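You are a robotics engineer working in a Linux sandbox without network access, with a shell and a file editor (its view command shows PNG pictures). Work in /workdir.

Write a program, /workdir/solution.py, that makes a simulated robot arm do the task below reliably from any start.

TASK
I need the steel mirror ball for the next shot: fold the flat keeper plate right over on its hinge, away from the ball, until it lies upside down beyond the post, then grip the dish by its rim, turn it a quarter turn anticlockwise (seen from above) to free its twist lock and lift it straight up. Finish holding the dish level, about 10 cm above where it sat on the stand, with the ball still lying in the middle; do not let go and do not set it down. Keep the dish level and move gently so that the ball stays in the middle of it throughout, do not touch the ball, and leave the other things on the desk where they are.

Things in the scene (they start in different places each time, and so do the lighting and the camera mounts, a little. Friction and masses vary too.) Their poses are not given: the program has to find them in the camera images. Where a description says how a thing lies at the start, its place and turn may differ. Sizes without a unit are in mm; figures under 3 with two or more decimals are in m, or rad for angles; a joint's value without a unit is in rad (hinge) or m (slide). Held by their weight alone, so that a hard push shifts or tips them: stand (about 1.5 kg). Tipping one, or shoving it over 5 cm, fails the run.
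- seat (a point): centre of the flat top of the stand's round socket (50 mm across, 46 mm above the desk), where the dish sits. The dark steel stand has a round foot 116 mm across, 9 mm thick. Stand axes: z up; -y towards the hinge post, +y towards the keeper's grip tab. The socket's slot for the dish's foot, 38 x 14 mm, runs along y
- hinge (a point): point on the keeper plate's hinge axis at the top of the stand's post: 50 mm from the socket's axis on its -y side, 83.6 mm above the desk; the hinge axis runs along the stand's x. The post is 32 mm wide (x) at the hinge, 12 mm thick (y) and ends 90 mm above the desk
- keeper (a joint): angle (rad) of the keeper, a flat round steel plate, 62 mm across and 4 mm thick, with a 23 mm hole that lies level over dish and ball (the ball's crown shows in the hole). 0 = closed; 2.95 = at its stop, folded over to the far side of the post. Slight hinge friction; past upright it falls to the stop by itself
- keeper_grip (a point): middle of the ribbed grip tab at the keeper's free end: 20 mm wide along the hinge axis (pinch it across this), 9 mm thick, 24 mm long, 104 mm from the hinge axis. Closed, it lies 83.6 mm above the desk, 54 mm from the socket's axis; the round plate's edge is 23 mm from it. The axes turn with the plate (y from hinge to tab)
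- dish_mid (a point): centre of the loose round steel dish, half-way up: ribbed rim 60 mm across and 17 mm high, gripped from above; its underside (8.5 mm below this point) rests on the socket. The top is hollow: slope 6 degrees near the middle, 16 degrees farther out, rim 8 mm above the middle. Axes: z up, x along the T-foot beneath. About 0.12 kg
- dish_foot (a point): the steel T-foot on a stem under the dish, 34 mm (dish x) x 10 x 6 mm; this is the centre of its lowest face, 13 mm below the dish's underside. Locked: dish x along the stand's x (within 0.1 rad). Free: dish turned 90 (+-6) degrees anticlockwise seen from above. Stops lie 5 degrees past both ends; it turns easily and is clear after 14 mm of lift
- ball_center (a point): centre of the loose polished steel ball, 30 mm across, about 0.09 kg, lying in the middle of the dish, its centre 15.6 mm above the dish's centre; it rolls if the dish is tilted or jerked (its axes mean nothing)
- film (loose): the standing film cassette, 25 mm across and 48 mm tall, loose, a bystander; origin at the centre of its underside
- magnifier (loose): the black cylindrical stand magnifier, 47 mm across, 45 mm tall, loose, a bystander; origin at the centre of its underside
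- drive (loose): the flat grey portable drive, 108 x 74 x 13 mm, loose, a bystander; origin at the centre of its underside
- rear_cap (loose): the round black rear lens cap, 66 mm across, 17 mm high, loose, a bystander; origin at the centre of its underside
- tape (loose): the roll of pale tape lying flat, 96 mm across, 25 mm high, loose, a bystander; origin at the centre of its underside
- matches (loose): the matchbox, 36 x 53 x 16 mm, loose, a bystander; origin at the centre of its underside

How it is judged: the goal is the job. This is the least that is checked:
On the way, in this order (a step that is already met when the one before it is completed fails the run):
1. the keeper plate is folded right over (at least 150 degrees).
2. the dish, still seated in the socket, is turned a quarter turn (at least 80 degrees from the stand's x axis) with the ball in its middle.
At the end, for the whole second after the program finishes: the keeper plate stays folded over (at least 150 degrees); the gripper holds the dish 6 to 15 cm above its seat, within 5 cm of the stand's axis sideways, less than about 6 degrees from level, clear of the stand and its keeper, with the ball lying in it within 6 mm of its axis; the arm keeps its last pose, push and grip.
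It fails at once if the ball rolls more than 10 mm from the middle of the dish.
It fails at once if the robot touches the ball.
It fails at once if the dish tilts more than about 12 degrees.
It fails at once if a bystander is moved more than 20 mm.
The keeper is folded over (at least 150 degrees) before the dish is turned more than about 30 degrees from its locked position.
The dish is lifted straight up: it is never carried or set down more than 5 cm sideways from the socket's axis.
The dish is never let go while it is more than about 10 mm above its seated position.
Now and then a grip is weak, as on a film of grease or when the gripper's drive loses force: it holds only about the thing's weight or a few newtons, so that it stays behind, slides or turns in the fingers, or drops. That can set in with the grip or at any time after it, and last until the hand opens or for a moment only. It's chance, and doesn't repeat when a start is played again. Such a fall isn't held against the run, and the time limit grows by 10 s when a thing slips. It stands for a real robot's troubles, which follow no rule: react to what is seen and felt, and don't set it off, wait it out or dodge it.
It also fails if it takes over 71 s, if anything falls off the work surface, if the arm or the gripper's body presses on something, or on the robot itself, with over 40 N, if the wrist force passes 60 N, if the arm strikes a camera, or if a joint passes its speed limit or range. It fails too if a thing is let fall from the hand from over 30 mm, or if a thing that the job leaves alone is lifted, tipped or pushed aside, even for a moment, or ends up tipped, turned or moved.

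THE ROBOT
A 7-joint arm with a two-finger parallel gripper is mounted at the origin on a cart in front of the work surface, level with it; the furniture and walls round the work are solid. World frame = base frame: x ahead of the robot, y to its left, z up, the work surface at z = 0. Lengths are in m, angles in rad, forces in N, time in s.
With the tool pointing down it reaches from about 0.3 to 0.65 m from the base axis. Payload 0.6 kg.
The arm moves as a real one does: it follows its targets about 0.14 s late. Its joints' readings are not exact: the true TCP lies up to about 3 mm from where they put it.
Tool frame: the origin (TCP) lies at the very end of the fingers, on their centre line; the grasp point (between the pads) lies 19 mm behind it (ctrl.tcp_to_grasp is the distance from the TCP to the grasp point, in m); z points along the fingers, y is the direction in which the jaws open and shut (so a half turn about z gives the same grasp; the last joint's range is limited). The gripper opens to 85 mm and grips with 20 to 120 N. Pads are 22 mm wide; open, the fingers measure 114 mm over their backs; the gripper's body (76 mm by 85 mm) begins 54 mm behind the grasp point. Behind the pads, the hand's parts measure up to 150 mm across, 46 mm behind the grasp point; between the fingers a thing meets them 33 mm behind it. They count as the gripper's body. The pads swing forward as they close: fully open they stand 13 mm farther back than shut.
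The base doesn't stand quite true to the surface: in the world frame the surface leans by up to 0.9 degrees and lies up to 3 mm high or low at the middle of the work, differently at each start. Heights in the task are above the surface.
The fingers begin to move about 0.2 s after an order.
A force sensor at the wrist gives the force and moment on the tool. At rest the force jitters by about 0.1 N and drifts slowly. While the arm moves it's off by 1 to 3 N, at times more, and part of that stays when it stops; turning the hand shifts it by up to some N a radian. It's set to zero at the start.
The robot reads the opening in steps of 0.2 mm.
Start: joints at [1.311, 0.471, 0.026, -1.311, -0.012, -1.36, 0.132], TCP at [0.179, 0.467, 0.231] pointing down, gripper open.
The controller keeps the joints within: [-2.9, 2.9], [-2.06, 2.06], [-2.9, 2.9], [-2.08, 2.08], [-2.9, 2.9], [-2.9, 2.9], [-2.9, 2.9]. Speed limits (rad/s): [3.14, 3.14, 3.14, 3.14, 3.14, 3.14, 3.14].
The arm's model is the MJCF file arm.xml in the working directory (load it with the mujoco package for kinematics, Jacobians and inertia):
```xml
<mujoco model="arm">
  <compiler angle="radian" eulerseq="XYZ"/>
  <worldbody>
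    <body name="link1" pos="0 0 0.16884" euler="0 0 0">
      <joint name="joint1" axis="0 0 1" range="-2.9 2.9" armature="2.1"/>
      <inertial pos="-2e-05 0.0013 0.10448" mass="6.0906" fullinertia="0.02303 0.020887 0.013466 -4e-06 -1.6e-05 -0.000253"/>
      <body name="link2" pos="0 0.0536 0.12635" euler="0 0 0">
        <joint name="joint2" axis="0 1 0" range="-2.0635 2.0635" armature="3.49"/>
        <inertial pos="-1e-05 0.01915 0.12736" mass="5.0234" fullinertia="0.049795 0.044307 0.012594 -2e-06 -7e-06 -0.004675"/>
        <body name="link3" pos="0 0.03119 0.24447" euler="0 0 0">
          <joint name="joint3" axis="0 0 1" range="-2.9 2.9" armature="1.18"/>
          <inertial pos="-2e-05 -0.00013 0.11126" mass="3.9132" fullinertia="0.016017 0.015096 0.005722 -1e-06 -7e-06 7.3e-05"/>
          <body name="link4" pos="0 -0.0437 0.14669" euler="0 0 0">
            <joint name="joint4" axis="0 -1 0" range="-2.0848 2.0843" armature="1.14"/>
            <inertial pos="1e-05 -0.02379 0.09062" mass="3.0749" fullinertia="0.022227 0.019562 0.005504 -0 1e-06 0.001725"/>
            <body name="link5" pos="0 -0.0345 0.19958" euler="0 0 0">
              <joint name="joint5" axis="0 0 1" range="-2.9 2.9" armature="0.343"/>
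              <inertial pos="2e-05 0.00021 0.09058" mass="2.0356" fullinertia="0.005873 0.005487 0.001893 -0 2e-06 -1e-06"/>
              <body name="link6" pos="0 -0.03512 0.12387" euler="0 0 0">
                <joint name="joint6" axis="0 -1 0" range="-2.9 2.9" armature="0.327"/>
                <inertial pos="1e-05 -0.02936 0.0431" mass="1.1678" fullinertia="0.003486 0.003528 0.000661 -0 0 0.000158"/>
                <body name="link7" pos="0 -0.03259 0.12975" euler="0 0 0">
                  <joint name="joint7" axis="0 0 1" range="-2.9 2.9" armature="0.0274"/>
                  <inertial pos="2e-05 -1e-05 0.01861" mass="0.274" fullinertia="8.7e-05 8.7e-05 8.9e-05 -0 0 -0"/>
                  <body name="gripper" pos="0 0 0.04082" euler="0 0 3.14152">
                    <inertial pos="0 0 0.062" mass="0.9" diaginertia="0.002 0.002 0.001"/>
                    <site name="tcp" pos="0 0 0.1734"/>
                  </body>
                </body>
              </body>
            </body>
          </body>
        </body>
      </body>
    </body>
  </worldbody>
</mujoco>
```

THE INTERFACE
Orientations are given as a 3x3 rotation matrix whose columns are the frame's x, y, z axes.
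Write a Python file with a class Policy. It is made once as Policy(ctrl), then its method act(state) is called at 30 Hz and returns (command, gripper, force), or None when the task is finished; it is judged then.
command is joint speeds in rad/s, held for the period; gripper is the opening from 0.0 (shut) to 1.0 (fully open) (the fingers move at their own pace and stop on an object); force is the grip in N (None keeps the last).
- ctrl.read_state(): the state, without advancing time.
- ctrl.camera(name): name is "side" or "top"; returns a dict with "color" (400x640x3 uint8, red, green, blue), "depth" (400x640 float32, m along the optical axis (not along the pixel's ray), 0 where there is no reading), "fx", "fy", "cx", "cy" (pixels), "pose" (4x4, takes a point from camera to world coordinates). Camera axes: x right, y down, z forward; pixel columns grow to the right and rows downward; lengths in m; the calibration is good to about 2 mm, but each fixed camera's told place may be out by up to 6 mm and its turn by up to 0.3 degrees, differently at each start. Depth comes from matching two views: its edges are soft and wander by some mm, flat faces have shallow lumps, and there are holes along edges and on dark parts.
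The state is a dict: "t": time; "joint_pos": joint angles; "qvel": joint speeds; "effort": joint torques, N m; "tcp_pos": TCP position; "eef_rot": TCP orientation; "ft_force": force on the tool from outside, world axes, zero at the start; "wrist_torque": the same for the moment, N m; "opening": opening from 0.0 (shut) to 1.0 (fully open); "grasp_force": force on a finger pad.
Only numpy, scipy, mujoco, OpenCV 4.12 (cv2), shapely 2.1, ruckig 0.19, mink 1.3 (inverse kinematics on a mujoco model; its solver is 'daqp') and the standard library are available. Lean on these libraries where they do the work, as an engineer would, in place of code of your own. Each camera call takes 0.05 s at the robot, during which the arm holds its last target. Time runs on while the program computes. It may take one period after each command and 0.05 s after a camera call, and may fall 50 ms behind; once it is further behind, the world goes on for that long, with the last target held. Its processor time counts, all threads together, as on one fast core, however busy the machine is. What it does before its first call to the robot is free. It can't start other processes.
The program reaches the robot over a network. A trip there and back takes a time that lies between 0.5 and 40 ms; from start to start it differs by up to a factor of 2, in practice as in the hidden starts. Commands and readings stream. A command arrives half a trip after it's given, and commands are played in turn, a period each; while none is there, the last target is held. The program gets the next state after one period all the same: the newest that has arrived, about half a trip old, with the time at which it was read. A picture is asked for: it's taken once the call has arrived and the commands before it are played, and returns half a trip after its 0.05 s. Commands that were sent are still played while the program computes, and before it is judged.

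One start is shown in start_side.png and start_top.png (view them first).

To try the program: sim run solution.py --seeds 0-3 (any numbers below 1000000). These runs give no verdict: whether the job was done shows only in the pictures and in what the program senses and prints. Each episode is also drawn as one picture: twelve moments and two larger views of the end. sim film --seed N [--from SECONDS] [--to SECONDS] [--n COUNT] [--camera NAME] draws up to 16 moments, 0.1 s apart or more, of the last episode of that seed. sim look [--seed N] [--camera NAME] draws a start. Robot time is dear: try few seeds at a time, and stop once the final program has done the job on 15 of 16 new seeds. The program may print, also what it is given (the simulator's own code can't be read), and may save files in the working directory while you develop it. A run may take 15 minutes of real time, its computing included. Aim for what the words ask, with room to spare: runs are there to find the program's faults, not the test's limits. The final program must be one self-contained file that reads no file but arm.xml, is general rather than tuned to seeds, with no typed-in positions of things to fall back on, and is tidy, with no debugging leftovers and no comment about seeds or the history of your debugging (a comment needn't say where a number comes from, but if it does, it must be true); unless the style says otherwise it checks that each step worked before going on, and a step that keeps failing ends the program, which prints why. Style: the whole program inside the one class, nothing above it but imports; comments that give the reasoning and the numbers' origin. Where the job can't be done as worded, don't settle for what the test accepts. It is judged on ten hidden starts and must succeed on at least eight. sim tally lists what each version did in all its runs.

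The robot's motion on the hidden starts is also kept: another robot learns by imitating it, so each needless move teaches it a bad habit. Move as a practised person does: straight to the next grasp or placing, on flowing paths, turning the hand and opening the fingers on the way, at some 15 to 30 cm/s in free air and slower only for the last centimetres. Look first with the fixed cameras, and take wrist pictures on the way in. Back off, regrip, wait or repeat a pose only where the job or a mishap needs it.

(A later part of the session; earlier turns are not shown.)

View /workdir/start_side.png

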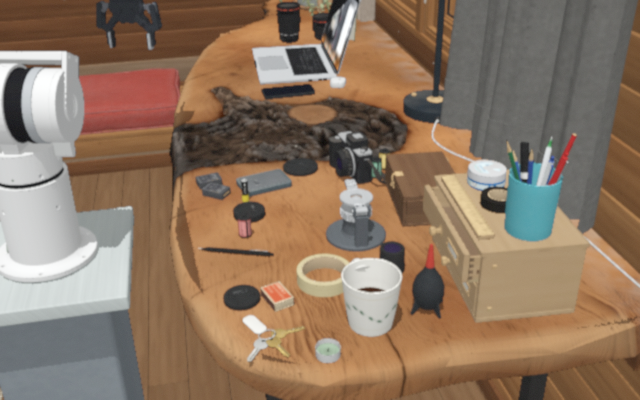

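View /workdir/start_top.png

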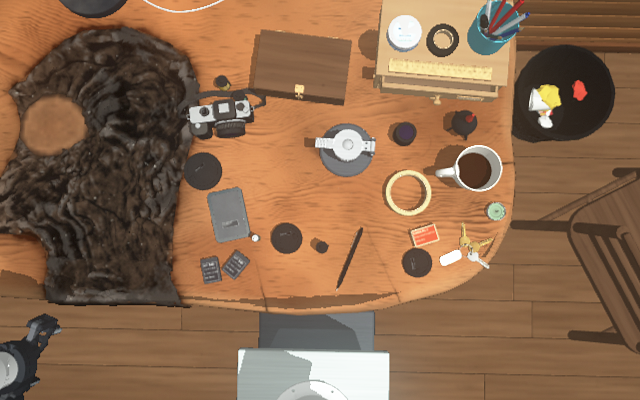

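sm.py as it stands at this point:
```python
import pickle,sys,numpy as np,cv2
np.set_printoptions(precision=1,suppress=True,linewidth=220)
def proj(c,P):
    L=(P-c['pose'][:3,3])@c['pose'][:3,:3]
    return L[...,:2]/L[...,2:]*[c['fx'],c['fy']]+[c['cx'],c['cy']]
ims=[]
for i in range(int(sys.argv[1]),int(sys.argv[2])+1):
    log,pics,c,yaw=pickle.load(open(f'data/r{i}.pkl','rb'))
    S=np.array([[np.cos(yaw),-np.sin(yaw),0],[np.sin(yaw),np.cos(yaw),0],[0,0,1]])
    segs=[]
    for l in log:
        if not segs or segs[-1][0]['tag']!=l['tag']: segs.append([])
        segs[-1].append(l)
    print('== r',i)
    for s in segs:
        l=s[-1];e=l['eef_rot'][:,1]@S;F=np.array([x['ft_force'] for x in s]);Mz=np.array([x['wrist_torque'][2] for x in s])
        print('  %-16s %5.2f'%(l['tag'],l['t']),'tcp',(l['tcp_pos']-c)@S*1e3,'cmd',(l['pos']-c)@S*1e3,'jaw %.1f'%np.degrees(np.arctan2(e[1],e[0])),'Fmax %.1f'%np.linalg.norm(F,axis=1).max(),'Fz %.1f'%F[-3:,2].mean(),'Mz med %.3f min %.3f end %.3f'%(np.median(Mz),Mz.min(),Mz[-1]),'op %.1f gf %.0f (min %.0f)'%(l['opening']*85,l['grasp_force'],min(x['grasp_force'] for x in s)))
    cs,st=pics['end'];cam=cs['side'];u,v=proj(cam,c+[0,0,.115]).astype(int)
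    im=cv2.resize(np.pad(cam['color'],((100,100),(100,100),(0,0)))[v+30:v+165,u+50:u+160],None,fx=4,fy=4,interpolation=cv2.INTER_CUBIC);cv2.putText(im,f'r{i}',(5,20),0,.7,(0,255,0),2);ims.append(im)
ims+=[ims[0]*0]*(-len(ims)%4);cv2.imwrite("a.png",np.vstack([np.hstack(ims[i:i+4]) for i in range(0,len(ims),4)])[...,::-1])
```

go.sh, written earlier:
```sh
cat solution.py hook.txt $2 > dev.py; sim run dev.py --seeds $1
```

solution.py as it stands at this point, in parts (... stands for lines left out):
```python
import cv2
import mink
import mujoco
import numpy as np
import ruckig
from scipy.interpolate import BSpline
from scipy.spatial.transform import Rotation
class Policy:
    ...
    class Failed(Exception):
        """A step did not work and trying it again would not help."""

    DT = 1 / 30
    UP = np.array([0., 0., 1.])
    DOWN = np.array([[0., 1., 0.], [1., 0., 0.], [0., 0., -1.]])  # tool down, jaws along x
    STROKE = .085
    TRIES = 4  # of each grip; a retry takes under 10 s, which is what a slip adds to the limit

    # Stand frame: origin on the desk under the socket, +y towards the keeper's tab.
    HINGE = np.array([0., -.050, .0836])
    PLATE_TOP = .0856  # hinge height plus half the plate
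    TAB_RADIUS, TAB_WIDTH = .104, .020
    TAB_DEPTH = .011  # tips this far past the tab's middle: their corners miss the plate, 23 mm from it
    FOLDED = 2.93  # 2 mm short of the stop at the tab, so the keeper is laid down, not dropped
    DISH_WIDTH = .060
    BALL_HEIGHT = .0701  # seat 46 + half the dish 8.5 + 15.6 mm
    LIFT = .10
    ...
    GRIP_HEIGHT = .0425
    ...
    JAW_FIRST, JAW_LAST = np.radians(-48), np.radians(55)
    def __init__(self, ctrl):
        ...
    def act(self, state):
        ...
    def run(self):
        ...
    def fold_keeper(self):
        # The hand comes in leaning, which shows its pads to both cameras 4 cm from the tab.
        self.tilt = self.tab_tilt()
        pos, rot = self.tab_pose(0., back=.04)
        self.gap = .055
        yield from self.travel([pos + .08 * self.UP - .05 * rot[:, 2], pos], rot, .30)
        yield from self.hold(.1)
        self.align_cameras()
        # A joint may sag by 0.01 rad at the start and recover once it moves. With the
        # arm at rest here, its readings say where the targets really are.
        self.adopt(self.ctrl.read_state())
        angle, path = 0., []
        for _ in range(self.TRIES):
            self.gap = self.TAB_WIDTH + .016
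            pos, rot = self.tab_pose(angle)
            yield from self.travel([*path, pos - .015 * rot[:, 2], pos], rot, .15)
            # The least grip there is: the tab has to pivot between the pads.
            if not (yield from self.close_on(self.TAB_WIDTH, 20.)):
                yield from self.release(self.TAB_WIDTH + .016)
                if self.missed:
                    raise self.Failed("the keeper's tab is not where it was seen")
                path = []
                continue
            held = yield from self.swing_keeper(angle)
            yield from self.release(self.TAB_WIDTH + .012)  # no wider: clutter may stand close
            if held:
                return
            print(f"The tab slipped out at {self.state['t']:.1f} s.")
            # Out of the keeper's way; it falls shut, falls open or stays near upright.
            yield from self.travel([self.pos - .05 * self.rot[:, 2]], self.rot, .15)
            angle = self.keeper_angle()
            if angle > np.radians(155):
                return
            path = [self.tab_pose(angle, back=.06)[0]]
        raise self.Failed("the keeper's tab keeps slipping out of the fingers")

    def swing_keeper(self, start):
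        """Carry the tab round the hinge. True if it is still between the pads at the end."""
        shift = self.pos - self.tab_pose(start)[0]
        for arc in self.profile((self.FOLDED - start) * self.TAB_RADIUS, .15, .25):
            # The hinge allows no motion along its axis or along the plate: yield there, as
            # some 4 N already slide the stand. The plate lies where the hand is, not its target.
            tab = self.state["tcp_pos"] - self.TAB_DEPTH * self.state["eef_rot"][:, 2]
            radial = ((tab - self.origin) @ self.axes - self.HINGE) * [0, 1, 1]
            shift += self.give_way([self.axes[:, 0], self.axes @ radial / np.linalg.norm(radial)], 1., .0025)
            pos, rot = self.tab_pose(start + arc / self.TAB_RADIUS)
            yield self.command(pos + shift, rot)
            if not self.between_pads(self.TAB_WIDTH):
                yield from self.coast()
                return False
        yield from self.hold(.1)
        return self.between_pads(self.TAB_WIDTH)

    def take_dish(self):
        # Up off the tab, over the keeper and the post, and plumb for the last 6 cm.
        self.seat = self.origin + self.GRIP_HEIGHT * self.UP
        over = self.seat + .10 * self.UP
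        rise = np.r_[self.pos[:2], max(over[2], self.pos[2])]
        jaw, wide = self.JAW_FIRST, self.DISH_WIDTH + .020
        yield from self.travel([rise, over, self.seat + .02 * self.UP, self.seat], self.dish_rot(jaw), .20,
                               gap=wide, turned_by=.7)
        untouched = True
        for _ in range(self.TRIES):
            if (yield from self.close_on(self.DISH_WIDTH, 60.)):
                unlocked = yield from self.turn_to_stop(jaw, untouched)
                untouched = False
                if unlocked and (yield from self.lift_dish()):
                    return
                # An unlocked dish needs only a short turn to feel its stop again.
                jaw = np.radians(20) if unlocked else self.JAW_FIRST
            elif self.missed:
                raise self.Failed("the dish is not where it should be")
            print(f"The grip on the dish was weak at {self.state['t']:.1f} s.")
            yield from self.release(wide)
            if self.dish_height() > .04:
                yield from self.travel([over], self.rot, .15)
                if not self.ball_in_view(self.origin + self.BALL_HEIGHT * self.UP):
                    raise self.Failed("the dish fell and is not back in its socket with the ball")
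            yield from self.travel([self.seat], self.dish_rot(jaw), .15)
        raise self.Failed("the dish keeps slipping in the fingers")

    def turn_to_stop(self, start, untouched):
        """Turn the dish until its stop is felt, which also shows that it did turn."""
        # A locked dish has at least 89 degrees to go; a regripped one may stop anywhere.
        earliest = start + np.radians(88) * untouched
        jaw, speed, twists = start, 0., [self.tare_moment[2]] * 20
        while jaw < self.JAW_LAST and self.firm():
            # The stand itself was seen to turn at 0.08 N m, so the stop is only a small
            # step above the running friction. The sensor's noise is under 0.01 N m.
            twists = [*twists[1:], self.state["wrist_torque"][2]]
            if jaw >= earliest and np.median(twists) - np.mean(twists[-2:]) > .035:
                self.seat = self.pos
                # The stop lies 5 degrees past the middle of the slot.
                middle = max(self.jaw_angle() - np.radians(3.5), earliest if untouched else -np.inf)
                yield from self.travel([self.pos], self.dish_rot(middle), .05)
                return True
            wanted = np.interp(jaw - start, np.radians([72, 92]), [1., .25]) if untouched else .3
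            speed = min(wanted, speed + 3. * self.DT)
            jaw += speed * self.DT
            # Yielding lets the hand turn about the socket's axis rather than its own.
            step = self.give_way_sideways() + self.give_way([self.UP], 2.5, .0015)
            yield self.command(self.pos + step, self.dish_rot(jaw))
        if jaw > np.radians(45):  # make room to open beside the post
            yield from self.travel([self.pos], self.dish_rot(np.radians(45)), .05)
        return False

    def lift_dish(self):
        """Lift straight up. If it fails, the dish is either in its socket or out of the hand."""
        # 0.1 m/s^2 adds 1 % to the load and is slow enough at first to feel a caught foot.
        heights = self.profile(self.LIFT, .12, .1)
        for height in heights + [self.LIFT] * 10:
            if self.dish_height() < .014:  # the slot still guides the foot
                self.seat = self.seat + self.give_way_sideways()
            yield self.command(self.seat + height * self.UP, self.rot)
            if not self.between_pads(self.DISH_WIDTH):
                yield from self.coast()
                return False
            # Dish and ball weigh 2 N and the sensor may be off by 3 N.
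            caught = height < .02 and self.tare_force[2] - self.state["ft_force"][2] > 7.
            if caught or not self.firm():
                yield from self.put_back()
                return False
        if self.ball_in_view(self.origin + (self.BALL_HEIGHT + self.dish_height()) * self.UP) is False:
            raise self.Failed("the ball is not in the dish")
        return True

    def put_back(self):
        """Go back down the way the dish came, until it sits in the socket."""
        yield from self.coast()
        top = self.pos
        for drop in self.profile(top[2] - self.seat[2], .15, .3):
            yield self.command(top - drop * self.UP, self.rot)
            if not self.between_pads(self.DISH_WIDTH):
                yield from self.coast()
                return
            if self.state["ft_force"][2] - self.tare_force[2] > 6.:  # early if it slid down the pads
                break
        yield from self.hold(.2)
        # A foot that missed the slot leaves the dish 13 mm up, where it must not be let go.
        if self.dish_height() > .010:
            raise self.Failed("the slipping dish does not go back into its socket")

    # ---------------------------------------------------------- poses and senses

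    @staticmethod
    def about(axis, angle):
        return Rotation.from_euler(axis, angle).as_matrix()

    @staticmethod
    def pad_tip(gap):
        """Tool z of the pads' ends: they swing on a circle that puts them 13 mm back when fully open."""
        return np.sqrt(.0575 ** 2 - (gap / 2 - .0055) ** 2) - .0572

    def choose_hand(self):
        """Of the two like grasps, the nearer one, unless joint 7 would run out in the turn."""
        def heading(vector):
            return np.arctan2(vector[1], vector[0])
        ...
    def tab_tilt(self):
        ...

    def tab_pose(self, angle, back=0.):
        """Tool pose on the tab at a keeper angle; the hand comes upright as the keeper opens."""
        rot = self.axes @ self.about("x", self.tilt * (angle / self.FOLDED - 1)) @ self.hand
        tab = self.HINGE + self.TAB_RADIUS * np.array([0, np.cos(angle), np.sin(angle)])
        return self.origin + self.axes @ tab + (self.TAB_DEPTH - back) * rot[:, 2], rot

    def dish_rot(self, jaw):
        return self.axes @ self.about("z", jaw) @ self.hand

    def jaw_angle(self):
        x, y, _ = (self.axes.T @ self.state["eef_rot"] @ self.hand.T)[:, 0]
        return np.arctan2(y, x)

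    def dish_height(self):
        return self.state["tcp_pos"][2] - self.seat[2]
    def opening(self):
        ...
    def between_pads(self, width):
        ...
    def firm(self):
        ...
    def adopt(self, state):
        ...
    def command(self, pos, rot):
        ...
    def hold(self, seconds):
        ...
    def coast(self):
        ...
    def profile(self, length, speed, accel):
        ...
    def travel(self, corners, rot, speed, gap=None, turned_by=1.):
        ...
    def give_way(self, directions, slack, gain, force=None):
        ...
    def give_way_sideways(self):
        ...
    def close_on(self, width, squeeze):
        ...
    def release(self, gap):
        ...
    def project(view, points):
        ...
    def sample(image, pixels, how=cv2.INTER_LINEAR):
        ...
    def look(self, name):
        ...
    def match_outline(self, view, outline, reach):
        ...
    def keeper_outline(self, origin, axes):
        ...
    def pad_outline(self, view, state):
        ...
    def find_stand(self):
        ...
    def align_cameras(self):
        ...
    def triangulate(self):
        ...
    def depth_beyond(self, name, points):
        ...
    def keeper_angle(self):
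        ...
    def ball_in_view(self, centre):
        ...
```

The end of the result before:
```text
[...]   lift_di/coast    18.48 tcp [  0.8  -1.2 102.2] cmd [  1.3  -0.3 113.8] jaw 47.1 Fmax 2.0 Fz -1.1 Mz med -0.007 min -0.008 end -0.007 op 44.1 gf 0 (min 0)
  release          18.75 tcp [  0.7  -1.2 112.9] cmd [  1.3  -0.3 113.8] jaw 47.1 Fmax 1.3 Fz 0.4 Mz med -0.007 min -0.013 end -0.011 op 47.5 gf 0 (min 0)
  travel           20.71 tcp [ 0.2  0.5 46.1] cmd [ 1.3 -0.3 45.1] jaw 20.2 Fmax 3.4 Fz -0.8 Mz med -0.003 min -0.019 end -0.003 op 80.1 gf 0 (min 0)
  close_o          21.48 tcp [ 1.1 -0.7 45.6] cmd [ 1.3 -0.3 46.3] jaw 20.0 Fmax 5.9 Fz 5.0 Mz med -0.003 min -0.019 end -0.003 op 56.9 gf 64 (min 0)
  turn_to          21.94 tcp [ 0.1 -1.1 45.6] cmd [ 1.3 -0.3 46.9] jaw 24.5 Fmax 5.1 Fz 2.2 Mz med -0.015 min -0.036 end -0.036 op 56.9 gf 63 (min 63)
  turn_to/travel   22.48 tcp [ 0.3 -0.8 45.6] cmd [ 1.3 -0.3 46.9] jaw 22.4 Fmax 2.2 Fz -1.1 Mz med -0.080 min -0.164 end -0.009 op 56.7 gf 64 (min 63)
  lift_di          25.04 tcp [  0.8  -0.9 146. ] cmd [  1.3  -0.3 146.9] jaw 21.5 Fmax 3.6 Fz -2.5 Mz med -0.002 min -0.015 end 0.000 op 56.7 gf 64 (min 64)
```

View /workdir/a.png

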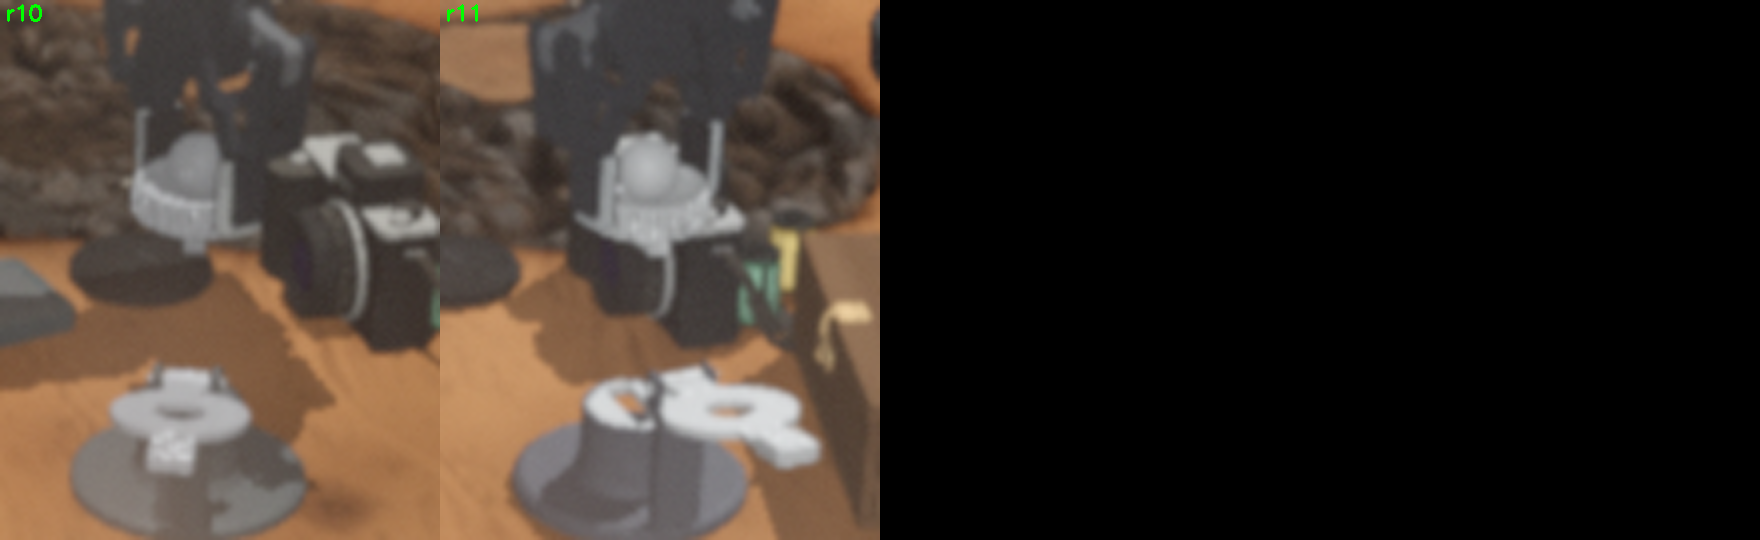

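```bash
cd /workdir; cat edh.py > ed3.py; cat >> ed3.py <<'E'
body('    def take_dish','    # ---------------------------------------------------------- poses','''    def take_dish(self):
        # Up off the tab, over the keeper and the post, and plumb for the last 6 cm.
        grip = self.seat = self.origin + self.GRIP_HEIGHT * self.UP
        over = grip + .10 * self.UP
        rise = np.r_[self.pos[:2], max(over[2], self.pos[2])]
        wide = self.DISH_WIDTH + .020
        self.jaw = self.JAW_FIRST
        self.to_go = np.radians(88)  # the least turn left: a locked dish is 89 to 100 degrees from its stop
        yield from self.travel([rise, over, grip + .02 * self.UP, grip], self.dish_rot(), .20,
                               gap=wide, turned_by=.7)
        for _ in range(self.TRIES):
            if (yield from self.close_on(self.DISH_WIDTH, 60.)):
                if (yield from self.turn_to_stop()) and (yield from self.lift_dish()):
                    return
            elif self.missed:
                raise self.Failed("the dish is not where it should be")
            print(f"The grip on the dish was weak at {self.state['t']:.1f} s.")
            # Regrip with room for the rest of the turn; for all of it if the stop never came.
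            room = max(self.to_go, 0.) + np.radians(20) if self.jaw < self.JAW_LAST else np.inf
            if self.jaw > np.radians(48):  # too near the post to open
                self.jaw = np.radians(48)
                yield from self.travel([self.pos], self.dish_rot(), .05)
            yield from self.release(wide)
            if self.dish_height() > .04:
                yield from self.travel([over], self.rot, .15)
                if not self.ball_in_view(self.origin + self.BALL_HEIGHT * self.UP):
                    raise self.Failed("the dish fell and is not back in its socket with the ball")
            self.jaw = max(self.JAW_FIRST, min(self.jaw, self.JAW_LAST - room))
            yield from self.travel([grip], self.dish_rot(), .15)
        raise self.Failed("the dish keeps slipping in the fingers")

    def turn_to_stop(self):
        """Turn the dish until its stop is felt, which also shows that it did turn."""
        speed, twists = 0., [self.tare_moment[2]] * 20
        while self.jaw < self.JAW_LAST and self.firm():
            # The stand itself was seen to turn at 0.08 N m, so the stop is only a small
            # step above the running friction. The sensor's noise is under 0.01 N m.
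            twists = [*twists[1:], self.state["wrist_torque"][2]]
            if self.to_go <= 0 and np.median(twists) - np.mean(twists[-2:]) > .035:
                # The stop lies 5 degrees past the middle of the slot, and the hand, being
                # late, runs on by 2 more before it comes back.
                self.seat = self.pos
                self.jaw = max(self.measured_jaw() - np.radians(3.5), self.jaw + self.to_go)
                yield from self.travel([self.pos], self.dish_rot(), .05)
                return True
            speed = min(np.interp(self.to_go, np.radians([-4, 16]), [.25, 1.]), speed + 3. * self.DT)
            self.jaw += speed * self.DT
            self.to_go -= speed * self.DT
            # Yielding lets the hand turn about the socket's axis rather than its own.
            step = self.give_way_sideways() + self.give_way([self.UP], 2.5, .0015)
            yield self.command(self.pos + step, self.dish_rot())
        return False

    def lift_dish(self):
        """Lift straight up. If it fails, the dish is either in its socket or out of the hand."""
        for _ in range(self.TRIES):
            if (yield from self.raise_dish()):
                if self.ball_in_view(self.origin + (self.BALL_HEIGHT + self.dish_height()) * self.UP) is False:
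                    raise self.Failed("the ball is not in the dish")
                return True
            yield from self.lower_dish()
            # A foot that misses the slot leaves the dish 13 mm up, where it must not be let go.
            if self.dish_height() < .009 or not self.between_pads(self.DISH_WIDTH):
                return False
        raise self.Failed("the dish slips and does not go back into its socket")

    def raise_dish(self):
        """True if the dish arrives at its height and is still firmly held 0.3 s later."""
        low = self.pos[2] - self.seat[2]
        # 0.1 m/s^2 adds 1 % to the load and is slow enough at first to feel a caught foot.
        rises = self.profile(self.LIFT - low, .12, .1)
        for rise in rises + rises[-1:] * 10:
            in_slot = self.dish_height() < .014
            if in_slot:
                self.seat = self.seat + self.give_way_sideways()
            yield self.command(self.seat + (low + rise) * self.UP, self.rot)
            # Dish and ball weigh 2 N and the sensor may be off by 3 N.
            caught = in_slot and self.tare_force[2] - self.state["ft_force"][2] > 7.
            if caught or not (self.firm() and self.between_pads(self.DISH_WIDTH)):
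                yield from self.coast()
                return False
        return True

    def lower_dish(self):
        """Take a slipping dish back down the way it came, unless the grip recovers on the way."""
        top, firm_for = self.pos, 0.
        for drop in self.profile(top[2] - self.seat[2], .15, .3):
            firm_for = (firm_for + self.DT) * self.firm()
            recovered = firm_for > .2 and self.dish_height() > .03
            landed = self.state["ft_force"][2] - self.tare_force[2] > 6.  # early if it slid down the pads
            if recovered or not self.between_pads(self.DISH_WIDTH):
                yield from self.coast()
                return
            if landed:
                break
            yield self.command(top - drop * self.UP, self.rot)
        yield from self.hold(.2)

''')
rep('''    def dish_rot(self, jaw):
        return self.axes @ self.about("z", jaw)''','''    def dish_rot(self):
        return self.axes @ self.about("z", self.jaw)''')
rep('def jaw_angle','def measured_jaw')
rep('''                yield from self.coast()
                return False
        yield from self.hold(.1)
''','''                yield from self.coast()
                return False
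            if np.linalg.norm(self.state["ft_force"] - self.tare_force) > 15.:  # twice a free swing's peak
                if np.arctan2(radial[2], radial[1]) < np.radians(140):
                    raise self.Failed("something blocks the keeper")
                break  # from here it falls to its stop by itself
        yield from self.hold(.1)
''')
rep('''            if not (yield from self.close_on(self.TAB_WIDTH, 20.)):
                yield from self.release(self.TAB_WIDTH + .016)
                if self.missed:
                    raise self.Failed("the keeper's tab is not where it was seen")
                path = []
''','''            if not (yield from self.close_on(self.TAB_WIDTH, 20.)):
                if self.missed:
                    raise self.Failed("the keeper's tab is not where it was seen")
                print(f"The grip on the tab was weak at {self.state['t']:.1f} s.")
                yield from self.release(self.TAB_WIDTH + .012)
                path = []
''')
rep('''        angle, path = 0., []
''','''        angle = 0.
        path = [self.tab_pose(angle, back=.015)[0]]
''')
rep('[*path, pos - .015 * rot[:, 2], pos]','[*path, pos]')
rep('path = [self.tab_pose(angle, back=.06)[0]]','path = [self.tab_pose(angle, back)[0] for back in (.06, .015)]')
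rep("  # of each grip; a retry takes under 10 s, which is what a slip adds to the limit","  # of each grip: the job takes 16 s of the 71 and a retry 3 to 10 s")
open('solution.py','w').write(s)
E
python ed3.py; sed -i 's/jaw_angle/measured_jaw/; s/'"'drop':.3}"'/'"'drop':.3,'dip':.3}"'/; s/'"k in('stay','weak','drop')"'/'"k in('stay','weak','drop','dip')"'/; s/'"'weak':59}"'/'"'weak':59,'dip':59}"'/; s/k==.turn. and/k in("turn","soft") and/; s/s.mode==.weak. and/s.mode in("weak","soft") and/; s/.weak.:59/"weak":59,"soft":59/' fault.txt
t(){ (echo "FAULTS=$2"; cat fault.txt) > f.txt; sh go.sh $1-$1 f.txt; }
t 12 "[('soft',-10),('dip',.05),('weak',.08)]"; sh go.sh 13-16; python sm.py 12 16 | grep -v "hold\|travel  \|release"
```

View /workdir/a.png

```text
seed 12: ran (26.12 s, 0.05 s of it while the program computed)
  peaks (forces smoothed over 0.04 s; joint_speed as a share of its limit): {'wrist_N': 6.4, 'joint_speed': 0.56}
  printed:
    The grip on the dish was weak at 11.6 s.
    The grip on the dish was weak at 13.2 s.
    The grip on the dish was weak at 19.7 s.
    Done at 24.7 s: keeper folded over, dish held 9.9 cm above its seat.
    data/r12.pkl yaw -14.7 m [-3.8  1.5] 5.8; tri [451.7, 9.5, -0.4] 1.2; m [-4.4 -0.3] 5.8; m [-3.8 -0.1] 5.4; tri [455.3, 2.0, 1.3] 0.7; FAULT soft 11.3; FAULT dip 17.9; FAULT weak 18.3; ball True
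seed 12 drawn, picture: /workdir/pics/film_26_12.png
1 run
seed 13: ran (17.57 s)
  peaks (forces smoothed over 0.04 s; joint_speed as a share of its limit): {'wrist_N': 8.07, 'joint_speed': 0.53}
  printed:
    Done at 16.1 s: keeper folded over, dish held 9.9 cm above its seat.
    data/r14.pkl yaw -11.0 m [-3.3  0.2] 6.5; tri [559.8, 83.2, 0.3] 1.0; m [-1.8 -1.5] 5.3; m [-3.1 -1.7] 5.1; tri [559.2, 76.5, 0.2] 0.2; ball True
seed 14: ran (17.18 s, 0.07 s of it while the program computed)
  peaks (forces smoothed over 0.04 s; joint_speed as a share of its limit): {'wrist_N': 5.97, 'joint_speed': 0.53}
  printed:
    Done at 15.7 s: keeper folded over, dish held 9.9 cm above its seat.
    data/r13.pkl yaw 14.2 m [-0.6  4.1] 5.1; tri [522.6, -31.7, -1.9] 1.3; m [-2.3  1.7] 5.9; m [-5.1  1.7] 6.1; tri [525.4, -39.7, 1.3] 0.7; ball True
seed 15: ran (17.44 s, 0.07 s of it while the program computed)
  peaks (forces smoothed over 0.04 s; joint_speed as a share of its limit): {'wrist_N': 8.79, 'joint_speed': 0.56}
  printed:
    Done at 16.0 s: keeper folded over, dish held 9.9 cm above its seat.
    data/r15.pkl yaw -20.8 m [-0.4  2.6] 5.9; tri [458.8, -16.8, -1.5] 1.0; m [-1.2  0.4] 6.1; m [-3.5  0.5] 5.7; tri [460.2, -22.3, -1.3] 0.6; ball True
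seed 16: ran (17.39 s, 0.05 s of it while the program computed)
  peaks (forces smoothed over 0.04 s; joint_speed as a share of its limit): {'wrist_N': 5.12, 'joint_speed': 0.53}
  printed:
    Done at 15.9 s: keeper folded over, dish held 9.9 cm above its seat.
    data/r16.pkl yaw 21.8 m [ 1.6 -1.4] 5.8; tri [573.3, -67.4, 0.7] 0.8; m [-0.2  0.4] 5.8; m [0.7 2. ] 6.2; tri [575.5, -66.2, 2.2] 0.8; ball None
seed 13 drawn, picture: /workdir/pics/film_30_13.png
seed 14 drawn, picture: /workdir/pics/film_30_14.png
seed 15 drawn, picture: /workdir/pics/film_30_15.png
seed 16 drawn, picture: /workdir/pics/film_30_16.png
4 run
== r 12
  close_o           4.40 tcp [-0.1 47.3 74.2] cmd [ 0.  47.8 74.7] jaw -0.0 Fmax 1.7 Fz 0.4 Mz med 0.034 min 0.013 end 0.025 op 19.4 gf 21 (min 0)
  swing_k           7.23 tcp [  -1.6 -158.2   96.9] cmd [  -0.6 -157.4   94.9] jaw -0.2 Fmax 6.2 Fz 2.9 Mz med 0.006 min -0.093 end -0.021 op 19.4 gf 19 (min 19)
  close_o          10.30 tcp [ 0.  -0.1 43.1] cmd [-0.   0.  43.7] jaw -48.0 Fmax 6.4 Fz 5.1 Mz med 0.017 min -0.000 end 0.011 op 57.1 gf 65 (min 0)
  turn_to          11.53 tcp [-0.6 -1.1 43.2] cmd [ 0.2  0.  44.3] jaw 4.4 Fmax 5.1 Fz 1.4 Mz med -0.004 min -0.028 end -0.028 op 57.1 gf 64 (min 64)
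  close_o          13.10 tcp [-0.1 -0.6 42.9] cmd [ 0.1  0.  43.7] jaw 9.0 Fmax 3.7 Fz 3.1 Mz med 0.002 min -0.013 end 0.001 op 57.1 gf 64 (min 0)
  turn_to          13.20 tcp [-0.1 -0.6 42.9] cmd [ 0.2  0.  43.7] jaw 9.0 Fmax 3.4 Fz 2.7 Mz med -0.000 min -0.000 end -0.000 op 57.1 gf 64 (min 64)
  close_o          14.50 tcp [ 0.2 -0.5 43.1] cmd [ 0.   0.  43.7] jaw 10.2 Fmax 5.7 Fz 5.0 Mz med 0.007 min -0.007 end 0.007 op 57.1 gf 64 (min 0)
  turn_to          16.07 tcp [ 2.4  0.2 43.3] cmd [ 3.2  0.8 43.8] jaw 45.8 Fmax 4.6 Fz -0.7 Mz med -0.017 min -0.065 end -0.065 op 57.1 gf 64 (min 64)
  lift_di/raise_d  18.10 tcp [  2.9   0.1 114.5] cmd [  3.2   0.8 126.1] jaw 42.6 Fmax 3.5 Fz -2.2 Mz med 0.004 min -0.013 end 0.011 op 57.1 gf 64 (min 64)
  lift_di/raise_d/coast 18.13 tcp [  2.8   0.1 116.9] cmd [  3.2   0.8 127.1] jaw 42.6 Fmax 2.9 Fz -2.5 Mz med 0.009 min 0.009 end 0.009 op 58.8 gf 15 (min 15)
  lift_di/lower_d  19.43 tcp [ 2.6  0.3 44.5] cmd [ 3.2  0.8 43.8] jaw 42.6 Fmax 3.3 Fz -2.1 Mz med -0.001 min -0.016 end 0.006 op 59.0 gf 10 (min 10)
  close_o          21.27 tcp [ 0.4 -0.3 43.6] cmd [ 0.1  0.  43.7] jaw 35.0 Fmax 5.2 Fz 3.8 Mz med -0.006 min -0.030 end 0.002 op 57.1 gf 64 (min 0)
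  turn_to          21.57 tcp [ 0.7 -0.4 43.7] cmd [ 1.3  0.4 43.9] jaw 36.5 Fmax 4.0 Fz -1.1 Mz med -0.031 min -0.041 end -0.031 op 57.1 gf 64 (min 64)
  lift_di/raise_d  24.63 tcp [  1.8   0.7 143.1] cmd [  2.2   1.2 143.9] jaw 33.4 Fmax 5.8 Fz -1.9 Mz med 0.006 min -0.023 end 0.011 op 57.1 gf 64 (min 64)
== r 13
  close_o           4.62 tcp [ 0.1 47.7 74.3] cmd [ 0.2 47.8 74.7] jaw 0.0 Fmax 2.1 Fz 0.5 Mz med -0.001 min -0.007 end 0.225 op 19.4 gf 21 (min 0)
  swing_k           7.46 tcp [  -0.9 -157.4  100.3] cmd [   0.9 -158.6  100.6] jaw -0.1 Fmax 7.0 Fz 2.0 Mz med 0.009 min -0.059 end 0.023 op 19.4 gf 20 (min 20)
  close_o          10.49 tcp [-0.1 -0.4 43. ] cmd [ 0.  -0.  43.7] jaw -48.0 Fmax 5.1 Fz 4.6 Mz med -0.004 min -0.017 end -0.011 op 57.1 gf 64 (min 0)
  turn_to          12.62 tcp [ 1.  -0.4 43.8] cmd [ 2.5 -0.4 44.7] jaw 42.8 Fmax 4.5 Fz -1.9 Mz med -0.013 min -0.035 end -0.035 op 57.1 gf 64 (min 64)
  lift_di/raise_d  15.69 tcp [  1.9  -0.6 143.8] cmd [  2.5  -0.4 144.7] jaw 40.0 Fmax 3.2 Fz -2.0 Mz med 0.002 min -0.014 end 0.012 op 57.1 gf 64 (min 64)
== r 14
  close_o           4.46 tcp [ 0.2 48.8 73.2] cmd [ 0.1 49.4 73.8] jaw -0.0 Fmax 2.1 Fz 0.4 Mz med 0.006 min -0.003 end 0.125 op 19.4 gf 21 (min 0)
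  swing_k           7.29 tcp [   0.8 -158.1   93.4] cmd [   1.  -158.3   92.3] jaw -0.1 Fmax 7.2 Fz 2.4 Mz med 0.060 min -0.023 end 0.035 op 19.4 gf 19 (min 19)
  close_o          10.36 tcp [-0.5  0.2 43. ] cmd [-0.6  0.7 43.7] jaw -48.0 Fmax 8.1 Fz 5.2 Mz med 0.000 min -0.013 end -0.008 op 57.1 gf 64 (min 0)
  turn_to          12.99 tcp [ 2.   1.1 43.4] cmd [ 2.9  1.9 44.2] jaw 50.1 Fmax 6.7 Fz -1.3 Mz med -0.006 min -0.045 end -0.034 op 57.1 gf 64 (min 64)
  lift_di/raise_d  16.06 tcp [  2.6   1.3 143.2] cmd [  2.9   1.9 144.2] jaw 47.0 Fmax 3.3 Fz -1.9 Mz med 0.010 min -0.013 end 0.009 op 57.1 gf 64 (min 64)
== r 15
  close_o           4.54 tcp [-0.2 47.2 74.2] cmd [-0.2 47.8 74.7] jaw -0.1 Fmax 2.8 Fz 1.0 Mz med 0.018 min -0.142 end -0.142 op 19.4 gf 21 (min 0)
  swing_k           7.38 tcp [  -0.5 -159.    94.7] cmd [  -0.2 -157.6   92.4] jaw -0.2 Fmax 7.7 Fz 3.2 Mz med -0.010 min -0.137 end 0.015 op 19.4 gf 20 (min 19)
  close_o          10.44 tcp [-0.5  0.  43.1] cmd [-0.5  0.6 43.7] jaw -48.0 Fmax 8.9 Fz 7.6 Mz med 0.000 min -0.016 end 0.012 op 57.1 gf 64 (min 0)
  turn_to          12.88 tcp [ 2.2  1.4 43.7] cmd [ 2.9  2.3 44.1] jaw 47.4 Fmax 7.1 Fz -2.5 Mz med -0.011 min -0.041 end -0.030 op 56.9 gf 64 (min 63)
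  lift_di/raise_d  15.94 tcp [  2.6   1.7 143.4] cmd [  2.9   2.3 144.1] jaw 44.3 Fmax 3.1 Fz -1.9 Mz med 0.010 min -0.004 end 0.015 op 56.9 gf 64 (min 64)
== r 16
  close_o           4.77 tcp [-0.1 47.3 74.2] cmd [ 0.2 47.8 74.7] jaw -180.0 Fmax 1.4 Fz -0.2 Mz med -0.027 min -0.037 end 0.204 op 19.4 gf 21 (min 0)
  swing_k           7.60 tcp [  -1.6 -156.2   99.8] cmd [   1.  -157.2  101.1] jaw 179.9 Fmax 7.2 Fz 2.5 Mz med -0.001 min -0.092 end -0.004 op 19.4 gf 21 (min 21)
  close_o          10.63 tcp [-0.4 -0.8 42.9] cmd [-0.   0.  43.7] jaw 131.9 Fmax 6.2 Fz 5.1 Mz med -0.019 min -0.031 end -0.027 op 57.3 gf 65 (min 0)
  turn_to          12.83 tcp [-0.9  0.6 43.1] cmd [ 0.  -0.  44.8] jaw -136.0 Fmax 5.2 Fz -0.5 Mz med -0.041 min -0.075 end -0.075 op 57.3 gf 64 (min 64)
  lift_di/raise_d  15.90 tcp [ -0.8  -0.6 143.8] cmd [  0.   -0.  144.8] jaw -139.1 Fmax 3.8 Fz -2.0 Mz med -0.034 min -0.054 end -0.028 op 57.3 gf 64 (min 64)
```

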